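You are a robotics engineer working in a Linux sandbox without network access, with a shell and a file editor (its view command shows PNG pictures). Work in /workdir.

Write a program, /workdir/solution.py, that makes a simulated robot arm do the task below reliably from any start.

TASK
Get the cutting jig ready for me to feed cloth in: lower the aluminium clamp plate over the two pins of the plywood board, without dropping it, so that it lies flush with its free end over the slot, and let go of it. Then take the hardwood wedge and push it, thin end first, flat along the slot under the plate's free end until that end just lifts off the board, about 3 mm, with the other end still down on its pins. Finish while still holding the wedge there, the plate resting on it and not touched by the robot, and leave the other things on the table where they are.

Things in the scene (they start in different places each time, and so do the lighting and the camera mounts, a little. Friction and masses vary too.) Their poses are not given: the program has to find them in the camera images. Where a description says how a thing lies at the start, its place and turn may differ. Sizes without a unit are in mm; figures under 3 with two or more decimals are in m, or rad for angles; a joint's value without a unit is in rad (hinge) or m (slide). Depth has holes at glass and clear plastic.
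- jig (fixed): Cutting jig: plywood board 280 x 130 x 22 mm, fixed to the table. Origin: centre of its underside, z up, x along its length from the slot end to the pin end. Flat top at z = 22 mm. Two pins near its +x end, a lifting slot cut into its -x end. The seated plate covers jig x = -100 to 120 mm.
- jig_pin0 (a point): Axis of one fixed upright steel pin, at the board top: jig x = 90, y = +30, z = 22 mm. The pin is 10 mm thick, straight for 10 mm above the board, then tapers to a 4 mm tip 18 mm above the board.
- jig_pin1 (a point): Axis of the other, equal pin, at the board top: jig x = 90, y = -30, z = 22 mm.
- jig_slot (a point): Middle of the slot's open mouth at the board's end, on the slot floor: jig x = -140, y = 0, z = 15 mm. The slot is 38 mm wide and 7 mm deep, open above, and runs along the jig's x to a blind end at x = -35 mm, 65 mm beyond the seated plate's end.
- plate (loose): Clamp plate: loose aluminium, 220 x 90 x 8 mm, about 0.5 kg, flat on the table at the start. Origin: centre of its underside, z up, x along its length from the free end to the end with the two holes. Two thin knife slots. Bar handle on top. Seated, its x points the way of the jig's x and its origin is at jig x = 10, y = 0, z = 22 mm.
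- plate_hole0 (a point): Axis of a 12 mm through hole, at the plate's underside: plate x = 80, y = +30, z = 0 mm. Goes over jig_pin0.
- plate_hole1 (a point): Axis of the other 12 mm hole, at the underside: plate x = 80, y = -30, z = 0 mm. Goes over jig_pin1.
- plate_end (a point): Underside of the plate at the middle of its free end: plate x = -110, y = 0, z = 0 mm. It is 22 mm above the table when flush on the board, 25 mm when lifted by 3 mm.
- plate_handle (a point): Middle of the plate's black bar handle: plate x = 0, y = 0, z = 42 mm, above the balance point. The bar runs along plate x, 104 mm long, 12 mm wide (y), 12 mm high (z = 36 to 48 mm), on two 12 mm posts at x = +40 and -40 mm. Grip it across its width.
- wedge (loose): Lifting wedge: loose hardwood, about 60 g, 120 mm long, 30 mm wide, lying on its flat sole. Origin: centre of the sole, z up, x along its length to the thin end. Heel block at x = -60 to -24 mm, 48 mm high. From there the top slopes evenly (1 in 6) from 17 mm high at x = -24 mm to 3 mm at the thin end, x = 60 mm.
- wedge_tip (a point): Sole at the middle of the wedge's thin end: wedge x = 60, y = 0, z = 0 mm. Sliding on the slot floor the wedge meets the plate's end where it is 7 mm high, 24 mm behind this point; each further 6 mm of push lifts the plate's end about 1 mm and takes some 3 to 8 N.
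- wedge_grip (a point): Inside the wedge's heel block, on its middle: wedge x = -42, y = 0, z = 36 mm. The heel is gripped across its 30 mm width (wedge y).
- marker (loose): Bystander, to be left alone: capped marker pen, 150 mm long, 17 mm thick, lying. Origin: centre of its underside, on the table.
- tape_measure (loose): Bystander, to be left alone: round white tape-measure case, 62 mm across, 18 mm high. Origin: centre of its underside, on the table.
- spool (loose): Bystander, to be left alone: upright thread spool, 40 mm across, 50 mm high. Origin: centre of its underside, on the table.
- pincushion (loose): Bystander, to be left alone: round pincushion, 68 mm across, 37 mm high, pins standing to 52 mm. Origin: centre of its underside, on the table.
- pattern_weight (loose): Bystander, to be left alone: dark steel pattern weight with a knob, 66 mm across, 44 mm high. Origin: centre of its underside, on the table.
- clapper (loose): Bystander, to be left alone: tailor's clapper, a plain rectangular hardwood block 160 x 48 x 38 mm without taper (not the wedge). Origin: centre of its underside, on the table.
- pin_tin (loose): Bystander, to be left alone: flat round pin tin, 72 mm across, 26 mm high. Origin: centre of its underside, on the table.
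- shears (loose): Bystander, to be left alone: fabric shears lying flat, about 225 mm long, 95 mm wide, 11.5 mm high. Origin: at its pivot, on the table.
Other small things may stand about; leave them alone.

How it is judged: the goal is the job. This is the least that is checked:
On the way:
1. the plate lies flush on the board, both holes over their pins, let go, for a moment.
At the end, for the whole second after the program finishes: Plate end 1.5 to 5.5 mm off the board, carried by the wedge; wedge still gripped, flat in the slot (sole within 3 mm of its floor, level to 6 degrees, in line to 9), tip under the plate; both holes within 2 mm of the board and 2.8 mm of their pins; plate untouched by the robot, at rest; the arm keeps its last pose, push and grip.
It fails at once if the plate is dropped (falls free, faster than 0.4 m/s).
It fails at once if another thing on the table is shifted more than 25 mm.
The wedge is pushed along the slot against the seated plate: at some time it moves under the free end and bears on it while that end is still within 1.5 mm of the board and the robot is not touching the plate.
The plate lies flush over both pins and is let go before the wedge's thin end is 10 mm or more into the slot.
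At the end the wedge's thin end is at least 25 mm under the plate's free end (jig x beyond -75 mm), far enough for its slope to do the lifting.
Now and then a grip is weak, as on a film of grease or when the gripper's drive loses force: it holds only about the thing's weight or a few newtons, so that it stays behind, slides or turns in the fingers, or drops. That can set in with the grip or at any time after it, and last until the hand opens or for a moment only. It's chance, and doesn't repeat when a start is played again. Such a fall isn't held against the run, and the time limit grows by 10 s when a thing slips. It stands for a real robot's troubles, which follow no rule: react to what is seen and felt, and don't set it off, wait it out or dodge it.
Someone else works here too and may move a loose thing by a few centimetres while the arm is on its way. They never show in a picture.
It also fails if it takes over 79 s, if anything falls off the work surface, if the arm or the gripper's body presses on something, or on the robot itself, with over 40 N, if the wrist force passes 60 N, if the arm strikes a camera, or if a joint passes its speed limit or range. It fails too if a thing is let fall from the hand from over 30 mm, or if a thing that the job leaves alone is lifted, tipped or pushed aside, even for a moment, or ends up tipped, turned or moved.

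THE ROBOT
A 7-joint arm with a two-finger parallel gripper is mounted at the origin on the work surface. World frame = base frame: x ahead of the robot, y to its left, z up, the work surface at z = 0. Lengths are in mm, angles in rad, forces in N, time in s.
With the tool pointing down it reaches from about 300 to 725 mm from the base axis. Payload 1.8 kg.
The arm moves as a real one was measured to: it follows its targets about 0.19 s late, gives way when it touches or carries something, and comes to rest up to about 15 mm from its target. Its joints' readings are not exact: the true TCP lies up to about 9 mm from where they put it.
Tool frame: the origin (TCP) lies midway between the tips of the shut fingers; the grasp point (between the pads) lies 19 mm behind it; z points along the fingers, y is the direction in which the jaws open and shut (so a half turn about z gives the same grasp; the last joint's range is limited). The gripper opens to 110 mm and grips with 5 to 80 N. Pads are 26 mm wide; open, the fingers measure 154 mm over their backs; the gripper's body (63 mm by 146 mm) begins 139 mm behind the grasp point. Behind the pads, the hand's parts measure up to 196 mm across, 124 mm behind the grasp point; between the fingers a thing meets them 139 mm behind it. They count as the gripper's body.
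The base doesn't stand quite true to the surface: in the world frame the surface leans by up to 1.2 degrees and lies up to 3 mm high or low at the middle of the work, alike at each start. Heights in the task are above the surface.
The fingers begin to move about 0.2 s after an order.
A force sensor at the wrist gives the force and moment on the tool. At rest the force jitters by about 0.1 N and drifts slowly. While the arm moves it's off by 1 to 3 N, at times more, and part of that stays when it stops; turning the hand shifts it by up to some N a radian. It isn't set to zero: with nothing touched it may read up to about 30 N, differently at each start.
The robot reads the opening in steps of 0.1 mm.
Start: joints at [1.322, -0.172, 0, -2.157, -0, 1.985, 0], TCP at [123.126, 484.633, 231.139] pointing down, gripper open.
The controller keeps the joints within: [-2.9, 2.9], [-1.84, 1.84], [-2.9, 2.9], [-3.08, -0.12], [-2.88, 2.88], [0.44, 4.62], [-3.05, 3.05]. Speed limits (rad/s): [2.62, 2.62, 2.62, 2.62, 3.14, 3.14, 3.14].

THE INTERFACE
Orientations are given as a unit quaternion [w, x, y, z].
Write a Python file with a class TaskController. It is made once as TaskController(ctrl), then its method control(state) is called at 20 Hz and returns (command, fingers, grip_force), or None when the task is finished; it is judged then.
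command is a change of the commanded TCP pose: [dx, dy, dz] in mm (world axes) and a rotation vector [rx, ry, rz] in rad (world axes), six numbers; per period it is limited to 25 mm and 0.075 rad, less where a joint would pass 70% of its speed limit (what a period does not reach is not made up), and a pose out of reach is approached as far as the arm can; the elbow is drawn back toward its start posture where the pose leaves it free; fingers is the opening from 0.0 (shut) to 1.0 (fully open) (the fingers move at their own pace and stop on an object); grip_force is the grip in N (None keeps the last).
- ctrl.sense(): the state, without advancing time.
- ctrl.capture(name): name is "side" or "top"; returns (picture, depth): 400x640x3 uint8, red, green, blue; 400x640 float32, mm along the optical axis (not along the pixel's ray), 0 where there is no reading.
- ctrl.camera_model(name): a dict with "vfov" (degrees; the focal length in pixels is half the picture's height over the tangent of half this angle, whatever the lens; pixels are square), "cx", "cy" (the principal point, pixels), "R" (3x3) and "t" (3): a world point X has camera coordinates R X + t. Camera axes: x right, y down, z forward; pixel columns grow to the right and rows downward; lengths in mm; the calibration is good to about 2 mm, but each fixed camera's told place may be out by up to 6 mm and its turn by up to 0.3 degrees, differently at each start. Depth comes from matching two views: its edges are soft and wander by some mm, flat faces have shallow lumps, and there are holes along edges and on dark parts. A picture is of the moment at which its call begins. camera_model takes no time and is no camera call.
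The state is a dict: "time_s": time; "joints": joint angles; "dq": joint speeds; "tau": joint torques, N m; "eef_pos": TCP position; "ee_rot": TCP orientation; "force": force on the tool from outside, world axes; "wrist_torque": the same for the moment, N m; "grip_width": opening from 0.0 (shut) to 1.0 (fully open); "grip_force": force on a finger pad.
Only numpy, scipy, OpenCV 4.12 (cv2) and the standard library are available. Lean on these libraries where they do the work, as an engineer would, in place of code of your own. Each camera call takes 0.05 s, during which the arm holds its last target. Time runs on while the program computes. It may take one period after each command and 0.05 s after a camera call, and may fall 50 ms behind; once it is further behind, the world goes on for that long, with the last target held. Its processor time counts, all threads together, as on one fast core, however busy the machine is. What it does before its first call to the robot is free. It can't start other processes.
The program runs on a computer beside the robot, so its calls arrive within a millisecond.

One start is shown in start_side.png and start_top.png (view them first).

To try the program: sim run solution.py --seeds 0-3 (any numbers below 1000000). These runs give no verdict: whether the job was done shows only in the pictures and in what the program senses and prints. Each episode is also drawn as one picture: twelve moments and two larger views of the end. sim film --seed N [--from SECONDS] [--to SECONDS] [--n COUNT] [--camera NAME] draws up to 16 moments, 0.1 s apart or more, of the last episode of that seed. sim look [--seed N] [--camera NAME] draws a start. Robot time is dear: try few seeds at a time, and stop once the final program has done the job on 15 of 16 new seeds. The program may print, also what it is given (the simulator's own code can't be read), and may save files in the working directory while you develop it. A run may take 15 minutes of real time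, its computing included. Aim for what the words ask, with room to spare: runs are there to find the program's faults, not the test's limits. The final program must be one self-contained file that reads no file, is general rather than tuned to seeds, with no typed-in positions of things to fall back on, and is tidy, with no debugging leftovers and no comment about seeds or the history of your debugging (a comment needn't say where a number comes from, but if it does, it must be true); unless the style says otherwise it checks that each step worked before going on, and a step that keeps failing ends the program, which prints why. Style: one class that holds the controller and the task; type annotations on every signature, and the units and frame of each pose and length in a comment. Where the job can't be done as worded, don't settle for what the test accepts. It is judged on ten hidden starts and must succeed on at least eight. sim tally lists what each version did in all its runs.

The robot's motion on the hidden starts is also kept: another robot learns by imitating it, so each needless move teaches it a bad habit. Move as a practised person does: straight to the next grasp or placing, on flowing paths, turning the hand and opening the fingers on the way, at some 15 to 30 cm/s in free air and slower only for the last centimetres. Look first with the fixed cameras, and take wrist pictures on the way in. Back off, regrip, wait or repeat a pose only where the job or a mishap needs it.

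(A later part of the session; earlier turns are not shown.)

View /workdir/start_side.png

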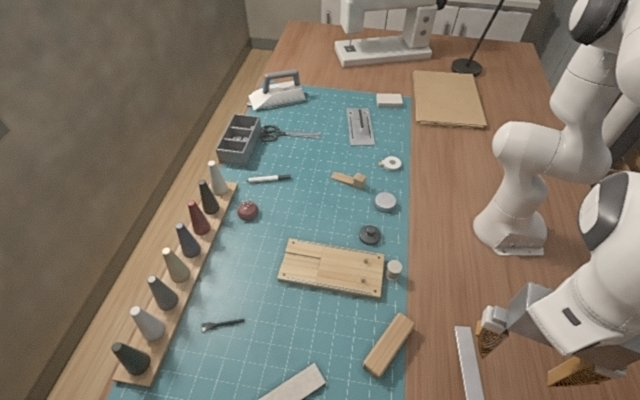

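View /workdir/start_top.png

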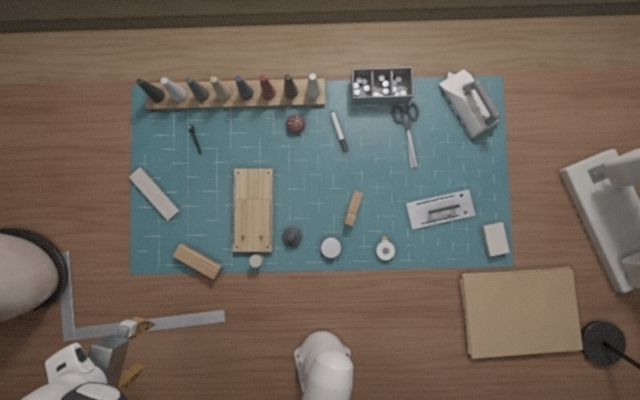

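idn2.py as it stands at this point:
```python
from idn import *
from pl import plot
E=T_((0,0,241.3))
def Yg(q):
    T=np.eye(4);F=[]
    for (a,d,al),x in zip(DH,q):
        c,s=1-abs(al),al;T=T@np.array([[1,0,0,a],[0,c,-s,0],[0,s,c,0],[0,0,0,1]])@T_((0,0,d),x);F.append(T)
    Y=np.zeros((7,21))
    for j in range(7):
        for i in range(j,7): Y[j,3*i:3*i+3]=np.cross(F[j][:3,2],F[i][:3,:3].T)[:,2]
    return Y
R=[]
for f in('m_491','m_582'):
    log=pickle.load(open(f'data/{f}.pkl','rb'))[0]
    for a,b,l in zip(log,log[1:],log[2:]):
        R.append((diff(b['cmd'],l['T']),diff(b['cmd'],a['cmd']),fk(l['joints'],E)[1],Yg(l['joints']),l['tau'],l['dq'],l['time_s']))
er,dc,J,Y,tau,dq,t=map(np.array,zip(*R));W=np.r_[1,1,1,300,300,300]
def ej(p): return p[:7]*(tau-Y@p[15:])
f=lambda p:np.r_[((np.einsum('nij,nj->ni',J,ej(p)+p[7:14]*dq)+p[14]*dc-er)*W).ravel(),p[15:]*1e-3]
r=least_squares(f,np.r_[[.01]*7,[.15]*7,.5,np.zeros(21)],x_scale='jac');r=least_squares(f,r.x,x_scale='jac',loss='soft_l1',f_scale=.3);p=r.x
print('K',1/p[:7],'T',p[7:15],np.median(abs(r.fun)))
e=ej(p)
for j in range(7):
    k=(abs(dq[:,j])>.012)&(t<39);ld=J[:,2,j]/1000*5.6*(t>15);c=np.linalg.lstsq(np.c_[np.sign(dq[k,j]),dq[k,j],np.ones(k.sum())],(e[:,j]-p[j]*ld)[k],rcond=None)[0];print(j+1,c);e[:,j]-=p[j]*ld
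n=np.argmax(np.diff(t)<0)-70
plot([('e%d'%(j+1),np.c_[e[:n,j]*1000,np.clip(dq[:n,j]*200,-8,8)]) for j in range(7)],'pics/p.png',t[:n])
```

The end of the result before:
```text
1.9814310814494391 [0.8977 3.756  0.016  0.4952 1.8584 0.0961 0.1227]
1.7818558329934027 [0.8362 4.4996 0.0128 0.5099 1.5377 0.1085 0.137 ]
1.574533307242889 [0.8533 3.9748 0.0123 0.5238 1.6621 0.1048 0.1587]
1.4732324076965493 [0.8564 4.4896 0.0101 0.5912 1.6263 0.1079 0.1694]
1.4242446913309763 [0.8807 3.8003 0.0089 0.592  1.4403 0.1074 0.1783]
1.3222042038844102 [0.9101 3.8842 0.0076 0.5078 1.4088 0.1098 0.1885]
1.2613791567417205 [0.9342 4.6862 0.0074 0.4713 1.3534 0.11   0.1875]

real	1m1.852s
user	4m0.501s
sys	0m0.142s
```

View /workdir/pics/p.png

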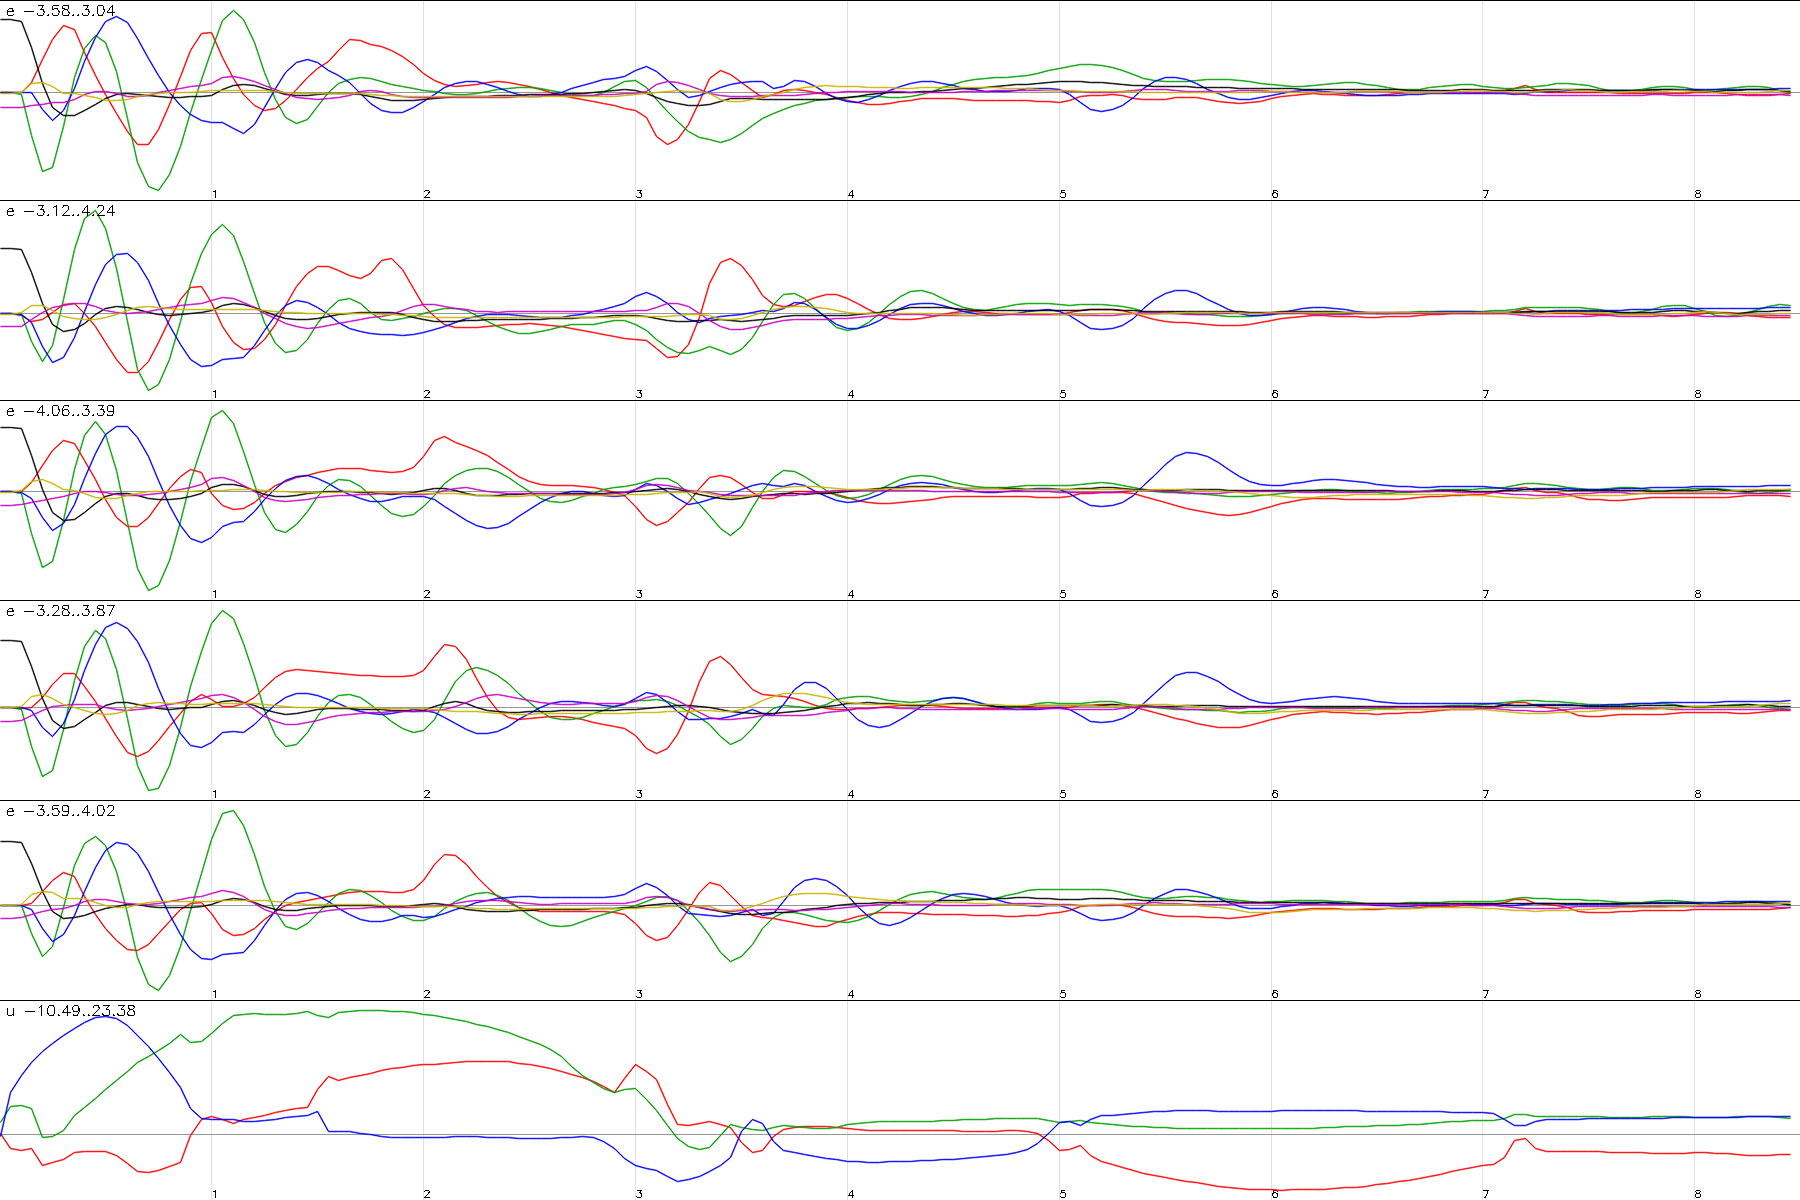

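```bash
cd /workdir; cat > solution.py <<'E'
"""Seat the clamp plate on the jig's pins, then lift its free end with the wedge.

Units: mm, rad, N and s, unless a comment says otherwise.
Table frame: the world frame, tipped and raised so that the work surface is z = 0.
A pose is a 4x4 matrix from a thing's own frame to the table frame.
A waypoint is the TCP's [x, y, z, yaw, pitch, roll] in the table frame (zero angles: tool down).
"""
from collections.abc import Callable, Generator, Sequence
from types import SimpleNamespace
from typing import Any

import cv2
import numpy as np
from numpy.typing import ArrayLike
from scipy import ndimage
from scipy.spatial import cKDTree
from scipy.spatial.transform import Rotation

Array = np.ndarray
Camera = SimpleNamespace  # R, t (table frame to camera, mm), focal, centre (px), depth_scale
View = SimpleNamespace  # camera, grey, warmth (red - blue), points (table frame, mm), hand
Steps = Generator[None, None, Any]  # a piece of the task; yields once per control period

# Arm links: a (mm), d (mm) and twist (quarter turns) in the modified DH convention.
LINKS = ((0, 333, 0), (0, 0, -1), (0, 316, 1), (82.5, 0, 1), (-82.5, 384, -1), (0, 0, 1),
         (88, 107, 1))
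TOOL_LENGTH = 241.3  # mm, flange to TCP
WRIST_LENGTH = TOOL_LENGTH + LINKS[-1][1]  # mm, wrist to TCP
PAD_DEPTH = 19.0  # mm, TCP to grasp point
EASY_REACH = 700.0  # mm from the base axis, tool down
INNER_REACH = 370.0  # mm from the base axis; paths bend to stay outside it
WRIST_RANGE = 2.7  # rad, the part of the last joint's range that is used
MAX_OPENING = 110.0  # mm
GRIP_FORCE = 60.0  # N
DOWN = np.diag([1.0, -1.0, -1.0, 1.0])  # pose of the tool pointing down at the origin

# The arm's springs, dampers and friction, as they fit its recorded motion.
JOINT_SPRING = np.diag([40.0, 30, 50, 25, 35, 25, 10])  # N m / rad
JOINT_DAMPER = np.diag([4.0, 6, 5, 5, 3, 2, 1])  # N m s / rad
FLANGE_SPRING = np.diag([400e-6] * 3 + [15.0] * 3)  # N m / mm^2, N m / rad
FLANGE_DAMPER = np.diag([37e-6] * 3 + [2.0] * 3)  # N m s / mm^2, N m s / rad
JOINT_FRICTION = np.array([1.2, 1.1, 0.42, 0.78, 0.8, 0.68, 0.34])  # N m
JOINT_BIAS = np.array([0.0, 0.5, 0.2, 0.3, -0.14, 0.12, 0.0])  # N m
LEAD = 0.11  # s, commands are sent this far ahead of the planned motion
PERIOD = 0.05  # s

# Convex parts, in each thing's frame (mm): x from, x to, width, bottom z, top z at either end.
PARTS = {
    "jig": ((-140, 140, 130, 0, 22, 22),),
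    "plate": ((-110, 110, 90, 0, 8, 8), (-52, 52, 12, 36, 48, 48)),
    "wedge": ((-24, 60, 30, 0, 17, 3), (-60, -24, 30, 0, 48, 48)),
}
# Dark marks, in each thing's frame (mm): a point, and the axis along which the mark is crossed.
MARKS = {
    "jig": [((x, y, 22), axis) for x in (-125, 125) for y in (-52, 52) for axis in (0, 1)],
    "plate": [((x, y, 8), 1) for x in range(-68, 50, 6) for y in (-34, 34)],
}
# Points well inside each thing's top face, where depth can be trusted (its frame, mm).
FACES = {
    "jig": [(x, y, 22) for x in range(-20, 70, 10) for y in range(-40, 41, 20)],
    "plate": [(s * x, y, 8) for s in (-1, 1) for x in (72, 84, 96) for y in range(-30, 31, 10)],
    "wedge": [(x, y, 13 - x / 6) for x in range(-6, 49, 6) for y in (-3, 3)],
}
GRASP_POINT = {"plate": (0, 0, 41), "wedge": (-42, 0, 36)}  # mm, thing's frame
GRASP_WIDTH = {"plate": 12.0, "wedge": 30.0}  # mm
OPENING = {"plate": 54.0, "wedge": 64.0}  # mm, on the way in and out
WEIGHT = {"plate": 5.3, "wedge": 0.6}  # N
LEADING_POINT = {"plate": (80, 0, 0), "wedge": (50, 0, 0)}  # mm, thing's frame; has to fit first

SEAT = (10.0, 0.0, 22.0)  # mm, jig frame: origin of the seated plate
PIN_HEIGHT = 18.0  # mm above the board
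SLOT_FLOOR = 15.0  # mm, jig z
SLOT_DEPTH = 7.0  # mm
WEDGE_TIP = 60.0  # mm, wedge x
TIP_ENTRY = -111.0  # mm, jig x of the wedge's tip when it is set into the slot
TIP_CONTACT = -76.0  # mm, jig x of the tip when the slope meets the plate
TIP_LIFTED = -58.0  # mm, jig x of the tip when the plate's end is 3 mm up

# How far a pose may be from its guess: x, y, z (mm) and turns (rad), in the thing's own axes.
LYING = (30, 30, 0.01, 1e-4, 1e-4, 0.3)
FALLEN = (30, 30, 30, 0.3, 0.3, 0.3)
HELD = (8, 8, 2, 0.012, 0.01, 0.02)
SLIPPED = (12, 8, 12, 0.015, 0.3, 0.02)

ATTEMPTS = 5


class TaskController:
    """Vision, arm servo and task sequence. A step that fails raises RuntimeError."""

    def __init__(self, ctrl: Any) -> None:
        cv2.setNumThreads(1)
        self.ctrl = ctrl
        self.state: dict[str, Any] = {}
        self.now = 0.0  # s
        self.table = np.eye(4)  # table frame to world frame
        self.tcp = np.eye(4)  # pose of the tool as the joints report it
        self.cameras: dict[str, Camera] = {}
        self.poses: dict[str, Array] = {}  # last known poses of jig, plate and wedge
        self.clutter = np.zeros((0, 3))  # mm, table frame: points on all other things
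        self.last_look = 0.0  # s
        self.in_hand = np.eye(4)  # held thing's frame to tool frame, as last seen
        self.as_gripped = np.eye(4)  # the same, as it is if nothing slips
        self.forces: list[Array] = []  # N, world axes: the latest wrist readings
        self.goal = np.zeros(6)  # waypoint at which the planned strokes end
        self.strokes: list[tuple[float, float, Array]] = []  # start, duration, waypoint change
        self.commanded = np.eye(4)  # tool frame to world frame, as last ordered
        self.trim = np.zeros(6)  # servo integral: mm and rad, world axes
        self.payload = 0.0  # N, weight that the arm is to carry
        self.carried = 0.0  # N, the same, eased in
        self.opening = MAX_OPENING  # mm
        self.task = self._run()

    def control(self, state: dict[str, Any]) -> tuple[Array, float, float] | None:
        """Advance the task by one period."""
        self._read(state)
        self.forces = self.forces[-4:] + [state["force"]]
        try:
            next(self.task)
        except StopIteration:
            return None
        except RuntimeError as failure:
            print(f"Stopped: {failure}")
            return None
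        self._read(self.ctrl.sense())
        return self._servo(), self.opening / MAX_OPENING, GRIP_FORCE

    # ------------------------------------------------------------------ task

    def _run(self) -> Steps:
        """The whole job."""
        self._survey()
        self.commanded = self.table @ self.tcp
        self.goal = self._waypoint(self.tcp)
        yield from self._attempt("plate", self._seat_plate)
        yield from self._attempt("wedge", self._drive_wedge)
        print("Done: the plate is on its pins and its free end rests on the wedge.")

    def _attempt(self, name: str, job: Callable[[], Steps]) -> Steps:
        """Do a job with the named thing; after a mishap, find the thing and start again."""
        for attempt in range(1, ATTEMPTS + 1):
            try:
                yield from job()
                return
            except RuntimeError as mishap:
                print(f"{self.now:.1f} s, {name}, attempt {attempt}: {mishap}")
            yield from self._recover(name)
        raise RuntimeError(f"the {name} is not in place after {ATTEMPTS} attempts")

    def _recover(self, name: str) -> Steps:
        raise RuntimeError("no recovery")
        yield

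    def _seat_plate(self) -> Steps:
        """Pick up the plate, lower it over the pins and let go of it."""
        seat = self.poses["jig"] @ self._pose(SEAT)
        yield from self._pick("plate", seat)
        yield from self._carry("plate", seat, PIN_HEIGHT + 8)
        yield from self._lower("plate", seat[2, 3], WEIGHT["plate"] + 2)
        self._watch("plate")
        if self._held()[2, 3] > seat[2, 3] + 4:
            raise RuntimeError("the plate does not go down over the pins")
        yield from self._release("plate")

    def _drive_wedge(self) -> Steps:
        """Pick up the wedge, set it into the slot and push it under the plate."""
        entry = self.poses["jig"] @ self._pose((TIP_ENTRY - WEDGE_TIP, 0, SLOT_FLOOR))
        yield from self._pick("wedge", entry)
        yield from self._carry("wedge", entry, SLOT_DEPTH + 8)
        free = yield from self._lower("wedge", SLOT_FLOOR, 1.5)
        yield from self._push(free)

    def _push(self, free: Array) -> Steps:
        """Slide the wedge along the slot floor; free is the wrist force with nothing touched."""
        axes = self.poses["jig"][:3, :3]
        self._watch("wedge")
        distance = TIP_LIFTED - self._tip()[0]  # mm
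        self._stroke(distance * axes[:, 0], distance / 25)
        while self._time_left() > -0.1:
            self._check_grip("wedge")
            force = (self.state["force"] - free) @ axes  # N, jig axes
            self._give_way(axes[:, 1] * force[1])
            self.goal[2] += np.clip(0.12 * (force[2] - 2.0), -0.3, 0.3)
            yield
        self._watch("wedge")

    def _pick(self, name: str, destination: Array) -> Steps:
        """Go to a thing, watching it on the way, and grip it so that it suits its destination pose."""
        grasp, target = self._choose_grasp(name, destination)
        self.opening = OPENING[name]
        rise = np.array([0, 0, 70.0, 0, 0, 0])  # mm, from the grasp up to the end of the traverse
        self._travel(target + rise, self._clear_height(target))
        while self._time_left() > 0.55:
            if self._time_left() < 1.8 and self._look_is_due(0.35) and self._follow(name) > 4:
                target = self._waypoint(self.poses[name] @ grasp)
                self._steer(target + rise)
            yield
        self._stroke(-rise, 1.05)
        while self._time_left() > 0.1:
            if self._time_left() > 0.3 and self._look_is_due(0.3) and self._follow(name) > 10:
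                raise RuntimeError("it moved as the hand came down")
            yield
        self.opening = 0.0
        yield from self._wait(0.7, lambda: self.state["grip_force"] > 0.8 * GRIP_FORCE)
        self.in_hand = self.as_gripped = np.linalg.inv(self.tcp) @ self.poses[name]
        self._check_grip(name)

    def _choose_grasp(self, name: str, destination: Array) -> tuple[Array, Array]:
        """The tool's pose in the thing's frame, and its waypoint, with the least turning."""
        start = self.poses[name]
        ends = [self._apply(pose, GRASP_POINT[name]) for pose in (start, destination)]
        # Leaning the hand toward the thing's +x brings a far destination within reach.
        excess = np.hypot(*ends[1][:2]) - EASY_REACH  # mm
        lean = np.arcsin(np.clip(excess / WRIST_LENGTH, 0, 0.35))
        bearings = np.array([np.arctan2(end[1], end[0]) for end in ends])
        options = []
        for flip in (0, np.pi):
            grasp = (self._pose(GRASP_POINT[name], (0, lean, 0))
                     @ self._pose((0, 0, -PAD_DEPTH), (flip, 0, 0)) @ DOWN)
            pick, place = self._waypoint(start @ grasp), self._waypoint(destination @ grasp)
            wrist = np.abs(bearings - (pick[3], place[3])).max()
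            turning = 0.5 * abs(pick[3] - self.goal[3]) + abs(place[3] - pick[3])
            options.append((turning + 100 * max(0, wrist - WRIST_RANGE), grasp, pick))
        return min(options, key=lambda option: option[0])[1:]

    def _carry(self, name: str, destination: Array, hover: float) -> Steps:
        """Bring the held thing to hover mm above its destination pose, steering by sight."""
        above = self._pose((0, 0, hover)) @ destination
        target = self._waypoint(above @ np.linalg.inv(self.in_hand))
        self.payload = WEIGHT[name]
        self._travel(target, self._clear_height(target, name))
        deadline = self.now + self._time_left() + 2
        while self.now < deadline:
            self._check_grip(name)
            near = np.linalg.norm(self.tcp[:3, 3] - self.goal[:3]) < 200
            if self._look_is_due(0.2 if near else 0.45):
                self._watch(name)
                if near:
                    self._steer(self._waypoint(above @ np.linalg.inv(self.in_hand)))
            miss = self._apply(self._held(), LEADING_POINT[name]) - self._apply(above, LEADING_POINT[name])
            if np.hypot(*miss[:2]) < 1.3 and abs(miss[2]) < 6:
                return
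            yield

    def _lower(self, name: str, height: float, support: float) -> Steps:
        """Lower the held thing toward a height (mm, table frame) until support N bear on it.

        Returns the wrist force as it read with nothing touched.
        """
        free = np.mean(self.forces, axis=0)
        drop = (self._tool_pose(self.goal) @ self.in_hand)[2, 3] - height + 7 + support  # mm
        self._stroke((0, 0, -drop), 0.5 + drop / 35)
        while self._time_left() > -0.5:
            self._check_grip(name)
            force = self.state["force"] - free
            if force[2] > support:
                break
            self._give_way(force * (1, 1, 0))
            yield
        self._halt()
        return free

    def _release(self, name: str) -> Steps:
        """Hand the thing's weight over to what it lies on, and open the fingers."""
        self.poses[name] = self._held()
        self.payload = 0.0
        self.opening = OPENING[name]
        if not (yield from self._wait(1.5, lambda: self._width() > GRASP_WIDTH[name] + 4)):
            raise RuntimeError("the fingers do not open")

    def _check_grip(self, name: str) -> None:
        """Raise if the thing is no longer between the pads."""
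        if self._width() < 0.4 * GRASP_WIDTH[name]:
            raise RuntimeError("it is not between the fingers")

    def _wait(self, limit: float, done: Callable[[], bool]) -> Steps:
        """Wait for a condition, at most limit s; returns whether it came true."""
        deadline = self.now + limit
        while not done() and self.now < deadline:
            yield
        return done()

    def _width(self) -> float:
        """Opening of the fingers, mm."""
        return self.state["grip_width"] * MAX_OPENING

    def _held(self) -> Array:
        """Pose of the thing in the hand."""
        return self.tcp @ self.in_hand

    def _tip(self) -> Array:
        """The held wedge's tip: mm, jig frame."""
        return self._apply(np.linalg.inv(self.poses["jig"]) @ self._held(), (WEDGE_TIP, 0, 0))

    # ---------------------------------------------------------------- motion

    def _read(self, state: dict[str, Any]) -> None:
        """Take in the robot's state."""
        self.state, self.now = state, state["time_s"]
        tool = self._pose(state["eef_pos"])  # tool frame to world frame
        tool[:3, :3] = Rotation.from_quat(np.roll(state["ee_rot"], -1)).as_matrix()
        self.tcp = np.linalg.inv(self.table) @ tool

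    def _stroke(self, change: ArrayLike, duration: float, delay: float = 0.0) -> None:
        """Plan a smooth change of waypoint (or of its x, y, z); overlapping strokes blend."""
        change = np.pad(np.asarray(change, float), (0, 6 - len(change)))
        self.strokes.append((self.now + LEAD + delay, duration, change))
        self.goal = self.goal + change

    def _planned(self, time: float) -> Array:
        """Waypoint that the strokes give for a time."""
        waypoint = self.goal.copy()
        for start, duration, change in self.strokes:
            u = min(1.0, max(0.0, (time - start) / duration))
            waypoint -= change * (1 - u * u * (3 - 2 * u))
        return waypoint

    def _time_left(self) -> float:
        """Time until the last stroke ends; negative once it has."""
        return max((start + span for start, span, _ in self.strokes), default=0.0) - self.now

    @staticmethod
    def _duration(change: Array) -> float:
        """Time that a change of waypoint takes in free air."""
        distance, turn = np.linalg.norm(change[:3]), np.linalg.norm(change[3:])
        return max(0.35, distance / 220, np.sqrt(distance / 120), turn / 0.9 + 0.3)

    def _travel(self, target: Array, height: float) -> None:
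        """Plan one arc to a waypoint, with the TCP at least height mm up while crossing."""
        start = self.goal
        up = np.array([0, 0, max(0.0, height - start[2]), 0, 0, 0])
        down = np.array([0, 0, min(0.0, target[2] - height), 0, 0, 0])
        across = target - start - up - down
        delay, span = 0.5 * self._duration(up) * up.any(), self._duration(across)
        self._stroke(up, self._duration(up))
        self._stroke(across, span, delay)
        if down.any():
            self._stroke(down, self._duration(down) + 0.3, delay + span - 0.35)
        middle = (start[:2] + target[:2]) / 2
        bulge = middle * max(0.0, INNER_REACH / np.linalg.norm(middle) - 1)
        self._stroke(bulge, span / 2, delay)
        self._stroke(-bulge, span / 2, delay + span / 2)

    def _steer(self, target: Array) -> None:
        """Blend in a correction, so that the motion ends at another waypoint."""
        self._stroke(target - self.goal, self._duration(target - self.goal))

    def _halt(self) -> None:
        """Drop the plan and stay where the tool is."""
        self.strokes = []
        self.goal = self._waypoint(self.tcp)

    def _give_way(self, force: Array) -> None:
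        """Shift the plan along a contact force (N, table axes), so that pins and walls can guide."""
        self.goal[:3] += np.clip(0.12 * (force - np.clip(force, -1.5, 1.5)), -0.5, 0.5)

    def _clear_height(self, target: Array, held: str | None = None) -> float:
        """TCP height (mm) at which the fingers, or the held thing, clear all on the way to target."""
        if held:
            body = self._apply(self.in_hand, self._skeleton(held))  # mm, tool frame
        else:
            body = np.array([[0, -30, 0], [0, 30, 0]])
        swept = np.vstack([self._apply(self._tool_pose(waypoint), body)
                           for waypoint in np.linspace(self.goal, target, 30)])
        things = np.vstack([self.clutter] + [self._apply(pose, self._skeleton(name))
                                             for name, pose in self.poses.items() if name != held])
        gap = cKDTree(swept[:, :2]).query(things[:, :2], distance_upper_bound=45)[0]
        hang = target[2] - swept[-len(body):, 2].min()  # mm below the TCP
        return things[np.isfinite(gap), 2].max(initial=SEAT[2]) + hang + 25

    def _servo(self) -> Array:
        """The command that keeps the arm on the plan in spite of its lag, friction and sag."""
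        def planned(ahead: float) -> Array:
            """Planned tool frame to world frame, ahead s from now."""
            return self.table @ self._tool_pose(self._planned(self.now + ahead))

        joints = self.state["joints"]
        flange, tool = self._jacobians(joints)
        inverse = np.linalg.pinv(tool)
        error = self._difference(planned(0), self.table @ self.tcp)
        elbow_drift = -0.68 * joints[2] * (np.eye(7) - inverse @ tool)[:, 2]  # rad/s
        speeds = inverse @ self._difference(planned(0.23), planned(0.13)) / 0.1 + elbow_drift
        self.carried += np.clip(self.payload - self.carried, -1.5, 1.5)
        torque = (JOINT_FRICTION * np.tanh((speeds + 4.2 * inverse @ error) / 0.008) - JOINT_BIAS
                  + (JOINT_DAMPER + flange.T @ FLANGE_DAMPER @ flange) @ speeds
                  + tool[2] * self.carried / 1000)
        spring = JOINT_SPRING + flange.T @ FLANGE_SPRING @ flange
        bound = np.repeat([2.0, 0.01], 3)  # mm, rad
        self.trim = np.clip(self.trim + 1.4 * PERIOD * np.clip(error, -bound, bound),
                            -8 * bound, 8 * bound)
        offset = tool @ np.linalg.solve(spring, torque) + 0.5 * error + self.trim
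        command = self._difference(self._displaced(planned(LEAD), offset), self.commanded)
        command /= max(1.0, np.linalg.norm(command[:3]) / 24.9, np.linalg.norm(command[3:]) / 0.0745)
        self.commanded = self._displaced(self.commanded, command)
        return command

    @staticmethod
    def _jacobians(joints: Array) -> list[Array]:
        """Jacobians of the flange and of the TCP: mm and rad per rad, world axes."""
        frame, frames = np.eye(4), []
        for (a, d, twist), angle in zip(LINKS, joints):
            c, s, straight = np.cos(angle), np.sin(angle), 1 - abs(twist)
            frame = frame @ np.array([[c, -s, 0, a],
                                      [s * straight, c * straight, -twist, -twist * d],
                                      [s * twist, c * twist, straight, straight * d],
                                      [0, 0, 0, 1]])
            frames.append(frame)
        axes, origins = np.array(frames)[:, :3, 2], np.array(frames)[:, :3, 3]
        return [np.vstack([np.cross(axes, origins[-1] + length * axes[-1] - origins).T, axes.T])
                for length in (0.0, TOOL_LENGTH)]

    # ---------------------------------------------------------------- vision

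    def _survey(self) -> None:
        """Find the surface, the jig, the plate and the wedge, and make both cameras agree."""
        shots = {name: self.ctrl.capture(name) for name in ("top", "side")}
        planes, views = [], {}
        for name, (picture, depth) in shots.items():
            model = self.ctrl.camera_model(name)
            camera = Camera(R=np.array(model["R"]), t=np.array(model["t"]), depth_scale=1.0,
                            focal=len(depth) / 2 / np.tan(np.radians(model["vfov"]) / 2),
                            centre=np.array([model["cx"], model["cy"]]))
            planes.append(self._fit_surface(self._cloud(camera, depth)[::3, ::3].reshape(-1, 3)))
            self.cameras[name] = self._reframed(camera, self._surface_pose(planes[-1]))
            views[name] = self._view(self.cameras[name], picture, depth)
        plane = np.mean(planes, axis=0)
        plane[2] = np.clip(plane[2] / 2, -3, 3)  # the base stands truer than the cameras can tell
        self.table = self._surface_pose(plane)
        self._read(self.ctrl.sense())

        top = [self._find(views["top"], name) for name in PARTS]
        side = [self._find(views["side"], name, pose) for name, pose in zip(PARTS, top)]
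        # Each camera takes half of the shift, turn and scale between the two layouts.
        a, b = (np.array([complex(*pose[:2, 3]) for pose in poses]) for poses in (top, side))
        ratio = np.vdot(a - a[0], b - b[0]) / np.vdot(a - a[0], a - a[0])
        for name, jig, factor in (("top", a[0], ratio ** -0.5), ("side", b[0], ratio ** 0.5)):
            shift = jig - factor * (a[0] + b[0]) / 2
            change = self._pose((shift.real, shift.imag, 0), (np.angle(factor), 0, 0))
            self.cameras[name] = self._reframed(self.cameras[name], change, abs(factor))
            views[name] = self._view(self.cameras[name], *shots[name])
        for name, pose in zip(PARTS, top):
            self.poses[name] = self._fit(list(views.values()), name, pose, LYING)[0]

        points = views["top"].points
        robot = cv2.dilate(points[..., 2], np.ones((11, 11))) > 180
        points = points[(points[..., 2] > 15) & ~robot]
        for name, pose in self.poses.items():
            extent = np.abs(self._skeleton(name)[:, :2]).max(axis=0) + 10  # mm
            points = points[(np.abs(self._apply(np.linalg.inv(pose), points)[:, :2]) > extent).any(1)]
        self.clutter = points

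    def _look(self, name: str) -> View:
        """Take a picture with the named camera."""
        self._read(self.ctrl.sense())
        self.last_look = self.now
        return self._view(self.cameras[name], *self.ctrl.capture(name))

    def _look_is_due(self, interval: float) -> bool:
        """Whether the last picture is older than interval s."""
        return self.now - self.last_look > interval

    def _follow(self, name: str) -> float:
        """Look again at a thing that lies on the table; returns how far its grasp point moved, mm."""
        old = self.poses[name]
        new = self._find(self._look("side"), name, old)
        shift = np.linalg.norm(self._apply(new, GRASP_POINT[name]) - self._apply(old, GRASP_POINT[name]))
        if shift > 4:
            self.poses[name] = new
        return shift

    def _watch(self, name: str) -> None:
        """Look where the held thing is, and update its pose in the hand."""
        view = self._look("side")
        pose, match = self._fit([view], name, self.tcp @ self.as_gripped, HELD, self._held())
        if match > 0.5:
            self.in_hand = np.linalg.inv(self.tcp) @ pose

    def _view(self, camera: Camera, picture: Array, depth: Array) -> View:
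        """Prepare a picture for measuring."""
        colour = picture.astype(np.float32)
        points = self._cloud(camera, depth)
        height = np.where(depth > 0, points[..., 2], np.float32(-100))
        points[..., 2] = np.where(depth > 0, height, cv2.dilate(height, np.ones((5, 5))))
        half = self._width() / 2
        fingers = [[(x, side * (half + y), z) for x in (-13, 13)  # mm, tool frame
                    for y, z in ((0, 0), (5, 0), (0, -130), (25, -130))] for side in (-1, 1)]
        return View(camera=camera, points=points, grey=cv2.cvtColor(colour, cv2.COLOR_RGB2GRAY),
                    warmth=colour[..., 0] - colour[..., 2],
                    hand=[self._apply(self.tcp, finger) for finger in fingers])

    def _find(self, view: View, name: str, near: Array | None = None) -> Array:
        """Pose of a thing lying on the table: anywhere in reach, or about the pose near."""
        guess = self._search(view, name, near)
        guesses = [guess, guess @ self._pose(angles=(np.pi, 0, 0))]
        if near is not None:
            guesses = [max(guesses, key=lambda pose: pose[:3, 0] @ near[:3, 0])]
        fits = [self._fit([view], name, pose, LYING) for pose in guesses]
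        pose, match = max(fits, key=lambda fit: self._end_cue(view, name, fit[0]))
        if match < 0.5:
            raise RuntimeError(f"the {name} is not to be seen")
        return pose

    def _search(self, view: View, name: str, near: Array | None) -> Array:
        """Rough pose, up to a half turn: the best rectangle of the thing's size and colour."""
        cell = 4.0  # mm
        length, width = np.abs(self._skeleton(name)[:, :2]).max(axis=0)  # mm, half sizes
        if near is None:
            x, y = np.mgrid[100:900:cell, -700:700:cell]  # mm, table frame: the arm's reach
        else:
            span = length + 120
            x, y = np.mgrid[-span:span:cell, -span:span:cell] + near[:2, 3, None, None]
        base = 0.0 if near is None else near[2, 3]  # mm, height of the underside
        pixels = self._project(view.camera, np.dstack([x, y, 0 * x + base + PARTS[name][0][4]]))
        tint = self._sample(view.warmth, pixels) / (
            cv2.GaussianBlur(self._sample(view.grey, pixels), (0, 0), 1.3) + 5)
        height = self._sample(view.points, pixels)[..., 2]
        alike = {"jig": (tint > 0.05) & (height > 10) & (height < 35),
                 "plate": (tint > -0.12) & (tint < 0.16),
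                 "wedge": tint > 0.12}[name]
        alike = np.where(height > base + 65, 0.3, alike).astype(np.float32)
        size = int((np.hypot(length, width) + 16) / cell)
        u, v = np.mgrid[-size:size + 1, -size:size + 1] * cell
        found = []
        for yaw in np.linspace(0, np.pi, 30, endpoint=False):
            c, s = np.cos(yaw), np.sin(yaw)
            outside = np.maximum(np.abs(c * u + s * v) - length, np.abs(c * v - s * u) - width)
            body, rim = outside < 0, (outside > 3) & (outside < 15)
            score = cv2.filter2D(alike, -1, np.float32(body / body.sum() - rim / rim.sum()))
            best = np.unravel_index(score.argmax(), score.shape)
            found.append((score[best], x[best], y[best], yaw))
        _, best_x, best_y, yaw = max(found)
        return self._pose((best_x, best_y, base), (yaw, 0, 0))

    def _end_cue(self, view: View, name: str, pose: Array) -> float:
        """Larger when the pose has the thing the right way round than when it is reversed."""
        def mean(image: Array, points: ArrayLike) -> Array:
            """Mean of an image at some points (mm, thing's frame)."""
            return self._sample(image, self._project(view.camera, self._apply(pose, points))).mean(0)

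        if name == "jig":  # the slot lies lower than its banks
            slot = [(x, y, 15) for x in range(-130, -40, 5) for y in (-8, 0, 8)]
            banks = [(x, y, 22) for x in range(-130, -40, 5) for y in (-42, -32, 32, 42)]
            return mean(view.points, banks)[2] - mean(view.points, slot)[2]
        if name == "plate":  # the holes are darker than the metal around them
            metal = mean(view.grey, [(80, 0, 8), (98, 30, 8), (98, -30, 8)])
            return -mean(view.grey, [(80, 30, 8), (80, -30, 8)]) / metal
        return mean(view.points, [(x, 0, 48) for x in (-50, -42, -34)])[2]  # the heel is tall

    def _fit(self, views: Sequence[View], name: str, guess: Array, spread: Sequence[float],
             start: Array | None = None) -> tuple[Array, float]:
        """Fit a thing's pose to its outline, marks and depth, held to a guess by spread.

        Returns the pose and the share of the visible outline that matches it.
        """
        pose, match = guess if start is None else start, 0.0
        axes = np.kron(np.eye(2), guess[:3, :3])
        prior = axes @ np.diag(np.power(spread, -2.0)) @ axes.T
        for reach in (5, 3, 2):  # px
            edges = [self._edge_rows(view, name, pose, reach) for view in views]
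            others = [self._depth_rows(view, name, pose) for view in views]
            if reach < 5 and name in MARKS:
                others += [self._mark_rows(view, name, pose) for view in views]
            rows = np.vstack(edges + others)
            seen = np.isfinite(rows[:, 6])
            slopes, misses = rows[:, :6], np.nan_to_num(rows[:, 6])
            weights = seen.astype(float)
            for _ in range(6):
                step = np.linalg.solve(slopes.T * weights @ slopes + prior,
                                       slopes.T * weights @ misses + prior @ self._difference(guess, pose))
                weights = seen / (1 + ((misses - slopes @ step) / 0.5) ** 2)
            pose = self._displaced(pose, step)
            count = sum(map(len, edges))
            match = np.sum(weights[:count] > 0.17) / max(count, 12)
        return pose, match

    def _edge_rows(self, view: View, name: str, pose: Array, reach: int) -> Array:
        """Fit equations from the change of colour at the outline, sought within reach px."""
        parts = [self._apply(pose, self._corners(part)) for part in PARTS[name]]
        points, normals = [], []  # mm, table frame; outward in the picture
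        for index, corners in enumerate(parts[:1] if name == "plate" else parts):
            pixels = self._project(view.camera, corners)
            hull = cv2.convexHull(np.float32(pixels), returnPoints=False)[:, 0]
            rim, outward = [], []
            for i, j in zip(hull, np.roll(hull, -1)):
                edge = pixels[j] - pixels[i]
                length = np.hypot(*edge)
                if length > 5:
                    for share in np.linspace(2.4 / length, 1 - 2.4 / length, int(length / 2)):
                        rim.append(corners[i] + share * (corners[j] - corners[i]))
                        outward.append((edge[1] / length, -edge[0] / length))
            rim, outward = np.reshape(rim, (-1, 3)), np.reshape(outward, (-1, 2))
            shown = self._visible(view, rim, parts[:index] + parts[index + 1:])
            points.append(rim[shown])
            normals.append(outward[shown])
        points, normals = np.vstack(points), np.vstack(normals)
        if not len(points):
            return np.zeros((0, 7))
        profiles = -self._profiles(view.warmth, view.camera, points, normals, reach + 3)
        if name == "plate":  # its edge is where the grey first gives way to any colour
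            profiles = np.maximum.accumulate(np.abs(profiles - np.median(profiles[:, 0])), axis=1)
        rise = ndimage.gaussian_filter1d(profiles, 3, axis=1, order=1)[:, 12:-12]
        return self._pixel_rows(view.camera, pose, points, normals, self._peaks(rise, 0.4))

    def _mark_rows(self, view: View, name: str, pose: Array) -> Array:
        """Fit equations from the jig's screws or the plate's knife slots."""
        points = self._apply(pose, [point for point, _ in MARKS[name]])
        across = pose[:3, [axis for _, axis in MARKS[name]]].T
        normals = self._project(view.camera, points + across) - self._project(view.camera, points)
        normals /= np.linalg.norm(normals, axis=1, keepdims=True)
        profiles = np.log(self._profiles(view.grey, view.camera, points, normals, 4) + 5)
        dip = ndimage.gaussian_filter1d(profiles - profiles.mean(), 3, axis=1, order=2)[:, 10:-10]
        rows = self._pixel_rows(view.camera, pose, points, normals, self._peaks(dip, 0.002))
        handle = [self._apply(pose, self._corners(part)) for part in PARTS[name][1:]]
        return rows[self._visible(view, points, handle)] * (4.0 if name == "jig" else 1.5)

    def _depth_rows(self, view: View, name: str, pose: Array) -> Array:
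        """Fit equations from the depth of the top face."""
        points = self._apply(pose, FACES[name])
        normal = np.linalg.svd(points - points.mean(axis=0), full_matrices=False)[2][2]
        gaps = self._sample(view.points, np.round(self._project(view.camera, points))) - points
        rows = np.c_[np.tile(normal, (len(points), 1)), np.cross(points - pose[:3, 3], normal),
                     gaps @ normal]
        upper = [self._apply(pose, self._corners(part)) for part in PARTS[name][1:]]
        usable = self._visible(view, points, upper) & (np.linalg.norm(gaps, axis=1) < 50)
        return rows[usable] / (12.0 if name == "wedge" else 7.0)

    def _pixel_rows(self, camera: Camera, pose: Array, points: Array, normals: Array,
                    misses: Array) -> Array:
        """Per point: px along its normal per mm and rad of pose change (table axes), and its miss."""
        moved = self._project(camera, points[:, None] + np.eye(3)) - self._project(camera, points)[:, None]
        slopes = np.einsum("nij,nj->ni", moved, normals)
        return np.c_[slopes, np.cross(points - pose[:3, 3], slopes), misses]

    def _visible(self, view: View, points: Array, solids: list[Array]) -> Array:
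        """Which points (mm, table frame) are clear of the robot and of some convex solids."""
        pixels = self._project(view.camera, points)
        around = pixels[:, None] + [(0, 0), (3, 0), (-3, 0), (0, 3), (0, -3)]
        shown = self._sample(view.points, around)[..., 2].max(axis=1) < points[:, 2] + 65
        for solid in solids + view.hand:
            hull = cv2.convexHull(np.float32(self._project(view.camera, solid)))
            shown &= np.array([cv2.pointPolygonTest(hull, pixel, True) for pixel in pixels.tolist()]) < -2
        return shown

    def _profiles(self, image: Array, camera: Camera, points: Array, normals: Array,
                  reach: int) -> Array:
        """The image along each point's normal, reach px either way in quarter pixels."""
        offsets = np.linspace(-reach, reach, 8 * reach + 1)[:, None]
        return self._sample(image, self._project(camera, points)[:, None] + offsets * normals[:, None])

    @staticmethod
    def _peaks(profiles: Array, least: float) -> Array:
        """Place of each quarter-pixel profile's peak, px from its middle; NaN where it has none."""
        size = profiles.shape[1]
        top = profiles.argmax(axis=1)
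        inner = top.clip(1, size - 2)
        left, middle, right = (profiles[np.arange(len(top)), inner + k] for k in (-1, 0, 1))
        place = inner + (left - right) / (2 * np.minimum(left - 2 * middle + right, -1e-9))
        return np.where((top == inner) & (middle > least), (place - size // 2) / 4, np.nan)

    @staticmethod
    def _sample(image: Array, pixels: Array) -> Array:
        """The image, interpolated at (column, row) places."""
        shape = pixels.shape[:-1] + image.shape[2:]
        if not pixels.size:
            return np.zeros(shape)
        grid = np.float32(pixels).reshape(len(pixels), -1, 2)
        return cv2.remap(image, grid, None, cv2.INTER_LINEAR,
                         borderMode=cv2.BORDER_REPLICATE).reshape(shape)

    @staticmethod
    def _project(camera: Camera, points: Array) -> Array:
        """Pixels (column, row) of points (mm, table frame)."""
        local = points @ camera.R.T + camera.t
        return camera.focal * local[..., :2] / local[..., 2:] + camera.centre

    @staticmethod
    def _cloud(camera: Camera, depth: Array) -> Array:
        """The point seen at each pixel: mm, in the frame in which the camera is placed."""
        z = depth * np.float32(camera.depth_scale)
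        x = np.float32((np.arange(z.shape[1]) - camera.centre[0]) / camera.focal)
        y = np.float32((np.arange(z.shape[0]) - camera.centre[1]) / camera.focal)
        return cv2.transform(cv2.merge([x * z, y[:, None] * z, z]),
                             np.c_[camera.R.T, -camera.R.T @ camera.t])

    @staticmethod
    def _reframed(camera: Camera, change: Array, scale: float = 1.0) -> Camera:
        """The camera in a new frame whose points, times scale, change takes to the old one."""
        return Camera(R=camera.R @ change[:3, :3], t=(camera.R @ change[:3, 3] + camera.t) / scale,
                      focal=camera.focal, centre=camera.centre, depth_scale=camera.depth_scale / scale)

    @staticmethod
    def _fit_surface(points: Array) -> Array:
        """Slopes along x and y, and height (mm) at mid reach, of the surface in world points."""
        x, y, z = points[(np.abs(points - (540, 0, 0)) < (260, 500, 30)).all(axis=1)].T
        terms = np.c_[x - (INNER_REACH + EASY_REACH) / 2, y, np.ones(len(x))]
        flat = np.ones(len(x), bool)
        for tolerance in (10, 6, 4, 4, 4):  # mm
            plane = np.linalg.lstsq(terms[flat], z[flat], rcond=None)[0]
            flat = np.abs(z - terms @ plane) < tolerance
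        return plane

    def _surface_pose(self, plane: Array) -> Array:
        """Table frame to world frame, for a fitted surface."""
        height = plane[2] - plane[0] * (INNER_REACH + EASY_REACH) / 2  # mm, at the base axis
        return self._pose((0, 0, height), (0, -plane[0], plane[1]))

    # -------------------------------------------------------------- geometry

    @staticmethod
    def _pose(place: ArrayLike = (0, 0, 0), angles: ArrayLike = (0, 0, 0)) -> Array:
        """4x4 matrix from a place (mm) and yaw, pitch, roll (rad)."""
        pose = np.eye(4)
        pose[:3, :3], pose[:3, 3] = Rotation.from_euler("ZYX", angles).as_matrix(), place
        return pose

    def _tool_pose(self, waypoint: Array) -> Array:
        """Pose of the tool at a waypoint."""
        return self._pose(waypoint[:3], waypoint[3:]) @ DOWN

    @staticmethod
    def _waypoint(tool: Array) -> Array:
        """Waypoint of a tool pose, with the yaw that keeps the last joint within a half turn."""
        yaw, pitch, roll = Rotation.from_matrix((tool @ DOWN)[:3, :3]).as_euler("ZYX")
        bearing = np.arctan2(tool[1, 3], tool[0, 3])
        yaw = bearing + (yaw - bearing + np.pi) % (2 * np.pi) - np.pi
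        return np.r_[tool[:3, 3], yaw, pitch, roll]

    @staticmethod
    def _apply(pose: Array, points: ArrayLike) -> Array:
        """Points (mm) taken from a pose's own frame to the frame it is given in."""
        return np.asarray(points, float) @ pose[:3, :3].T + pose[:3, 3]

    @staticmethod
    def _difference(to: Array, start: Array) -> Array:
        """Shift (mm) and rotation vector (rad) between two poses, in the axes they are given in."""
        turn = Rotation.from_matrix(to[:3, :3] @ start[:3, :3].T).as_rotvec()
        return np.r_[to[:3, 3] - start[:3, 3], turn]

    @staticmethod
    def _displaced(pose: Array, change: Array) -> Array:
        """A pose after a shift (mm) and a rotation vector (rad), in the axes it is given in."""
        result = pose.copy()
        result[:3, 3] += change[:3]
        result[:3, :3] = Rotation.from_rotvec(change[3:]).as_matrix() @ pose[:3, :3]
        return result

    @staticmethod
    def _corners(part: Sequence[float]) -> Array:
        """The eight corners of a part: mm, thing's frame."""
        x0, x1, width, bottom, top0, top1 = part
        return np.array([(x, y, z) for x, top in ((x0, top0), (x1, top1))
                         for y in (-width / 2, width / 2) for z in (bottom, top)])

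    def _skeleton(self, name: str) -> Array:
        """Points along the long edges of a thing's parts: mm, its frame."""
        corners = [self._corners(part) for part in PARTS[name]]
        return np.vstack([np.linspace(c[:4], c[4:], 7).reshape(-1, 3) for c in corners])
E
cat > devtail.py <<'E'

import pickle as _pk, time as _tm
_Base=TaskController
np.set_printoptions(precision=1,suppress=True,linewidth=170)
class _Ctl:
    def __init__(s,c,o): s.c=c;s.o=o;s.sense=c.sense;s.camera_model=c.camera_model
    def capture(s,n):
        r=s.c.capture(n);s.o.shots.append(dict(n=n,t=s.o.now,tcp=s.o.tcp,st=s.o.state,im=r,fits=[]));return r
class TaskController(_Base):
    def __init__(s,c): super().__init__(_Ctl(c,s));s.raw=c;s.shots=[];s.log=[];s.ev=[];s.extra={}
    def rel(s,T):
        T=np.linalg.inv(s.poses['jig'])@T;return np.r_[T[:3,3],Rotation.from_matrix(T[:3,:3]).as_euler('ZYX',degrees=True)]
    def _fit(s,views,name,guess,spread,start=None):
        r=super()._fit(views,name,guess,spread,start);s.shots[-1]['fits'].append((name,guess,spread,start,r));return r
    def note(s,tag):
        s.ev.append((tag,s.now))
        if VERB: print('  %.2f %s'%(s.now,tag),s.rel(s._held()),'kin',s.rel(s.tcp@s.as_gripped),'w %.1f'%s._width())
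    def _pick(s,n,*a):
        r=yield from super()._pick(n,*a);s.note('picked '+n)
        if n=='wedge' and TRUTH: s.extra['before']=[s.raw.capture('side') for _ in range(TRUTH)]
        return r
    def _carry(s,n,*a): r=yield from super()._carry(n,*a);s.note('hover '+n);return r
    def _lower(s,n,*a): r=yield from super()._lower(n,*a);s.note('down '+n);return r
    def _release(s,n,*a): s.note('release '+n);return (yield from super()._release(n,*a))
    def _push(s,*a): r=yield from super()._push(*a);s.note('pushed');return r
    def control(s,st):
        try: r=super().control(st)
        except Exception:
            import traceback;print(traceback.format_exc());r=None
        s.log.append(dict(s.state,tcp=s.tcp,ref=s._planned(s.now),held=s._held(),cmd=None if r is None else r[0]))
        if r is None:
            s.extra['after']=[s.raw.capture('side') for _ in range(10)];s.extra['top']=s.raw.capture('top');s.extra['end']=s.raw.sense()
            f='data/r_%d.pkl'%(abs(s.raw.camera_model('top')['t'][1])*1000%100000);print('LOG',f)
            _pk.dump(dict(log=s.log,shots=s.shots,ev=s.ev,poses=s.poses,cams=s.cameras,table=s.table,extra=s.extra),open(f,'wb'))
            return None
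        return FAULT(s,r)
E
cat > go.sh <<'E'
#!/bin/bash
# go.sh seeds [truth frames] [fault expr]
(cat solution.py; echo; echo "VERB=${VERB:-1};TRUTH=${2:-0};FAULT=lambda s,r:${3:-r}"; cat devtail.py) > dev.py
sim run dev.py --seeds $1 | tee last.txt | grep -v 'LOG\|drawn\|printed:'
awk '/^seed [0-9]+:/{s=$2+0} /LOG/{system("mv "$2" data/run"s".pkl")}' last.txt
E
chmod +x go.sh; cat > off.py <<'E'
import pickle,time,numpy as np
from solution import *
np.set_printoptions(precision=1,suppress=True,linewidth=170)
class C:
    def __init__(s,d): s.d=d
    def capture(s,n): return s.d[n][0]
    def camera_model(s,n): return s.d[n+'_m']
    def sense(s): return s.d['st']
for i in range(8):
    d=pickle.load(open(f'data/s{i}.pkl','rb'));c=TaskController(C(d));t=time.process_time();c.control(d['st']);t=time.process_time()-t
    t1=time.process_time();sh=[c._follow(n) for n in('plate','wedge')];t1=time.process_time()-t1
    print(i,'%.2f %.3f'%(t,t1),*[np.r_[p[:2,3],np.degrees(np.arctan2(p[1,0],p[0,0]))] for p in c.poses.values()],c.goal,np.array(sh),[round(float(c._fit([c._look(v)],n,c.poses[n],LYING)[1]),2) for n in PARTS for v in('top','side')])
E
python3 off.py
```

```text
0 0.51 0.073 [ 487.2  254.3 -177.8] [ 468.  -327.2 -140.2] [ 512.  -108.9  110.3] [ 468.  -327.2   92.     0.7   -0.    -0. ] [0.8 0.6] [1.0, 1.0, 0.86, 0.94, 1.0, 1.0]
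1 0.50 0.073 [ 585.2  134.3 -164.6] [ 466.  -436.9 -142.2] [ 606.  -183.6  -82.7] [ 466.  -436.9   92.     0.7   -0.     0. ] [0.7 0.8] [1.0, 1.0, 0.9, 0.98, 1.0, 1.0]
2 0.51 0.081 [ 500.1  300.  -169. ] [ 439.5 -257.8 -150. ] [629.4 -49.3  44.1] [ 439.5 -257.8   92.     0.5   -0.     0. ] [0.3 0.1] [0.99, 1.0, 0.96, 0.98, 1.0, 1.0]
3 0.51 0.070 [505.1 141.7 167.7] [ 476.1 -276.    80.4] [581.5 -16.7 -14.2] [ 476.1 -276.    92.     1.4    0.    -0. ] [0.1 0.4] [1.0, 1.0, 1.0, 1.0, 1.0, 1.0]
4 0.50 0.073 [495.6 239.6 165.4] [ 439.3 -308.7 -153.4] [ 538.  -102.    22.3] [ 439.3 -308.7   92.     0.5    0.     0. ] [0.8 1.2] [1.0, 0.96, 0.9, 1.0, 1.0, 1.0]
5 0.49 0.073 [542.9 209.8 172.6] [ 436.7 -339.2   12.8] [566.2 -46.4 102.7] [ 436.7 -339.2   92.     0.2    0.    -0. ] [0.8 0.7] [1.0, 1.0, 0.79, 1.0, 1.0, 1.0]
6 0.50 0.070 [486.7 300.2 163.7] [ 400.4 -337.2    2.5] [ 655.2 -155.6  106.4] [ 400.4 -337.2   92.     0.    -0.     0. ] [ 1.2 19.2] [1.0, 0.97, 0.97, 1.0, 1.0, 1.0]
7 0.52 0.073 [530.9 237.5 164. ] [ 440.7 -374.1   26.5] [634.1 -62.3  -8.3] [ 440.7 -374.1   92.     0.5    0.    -0. ] [0.1 0.6] [1.0, 1.0, 0.99, 1.0, 1.0, 1.0]
```

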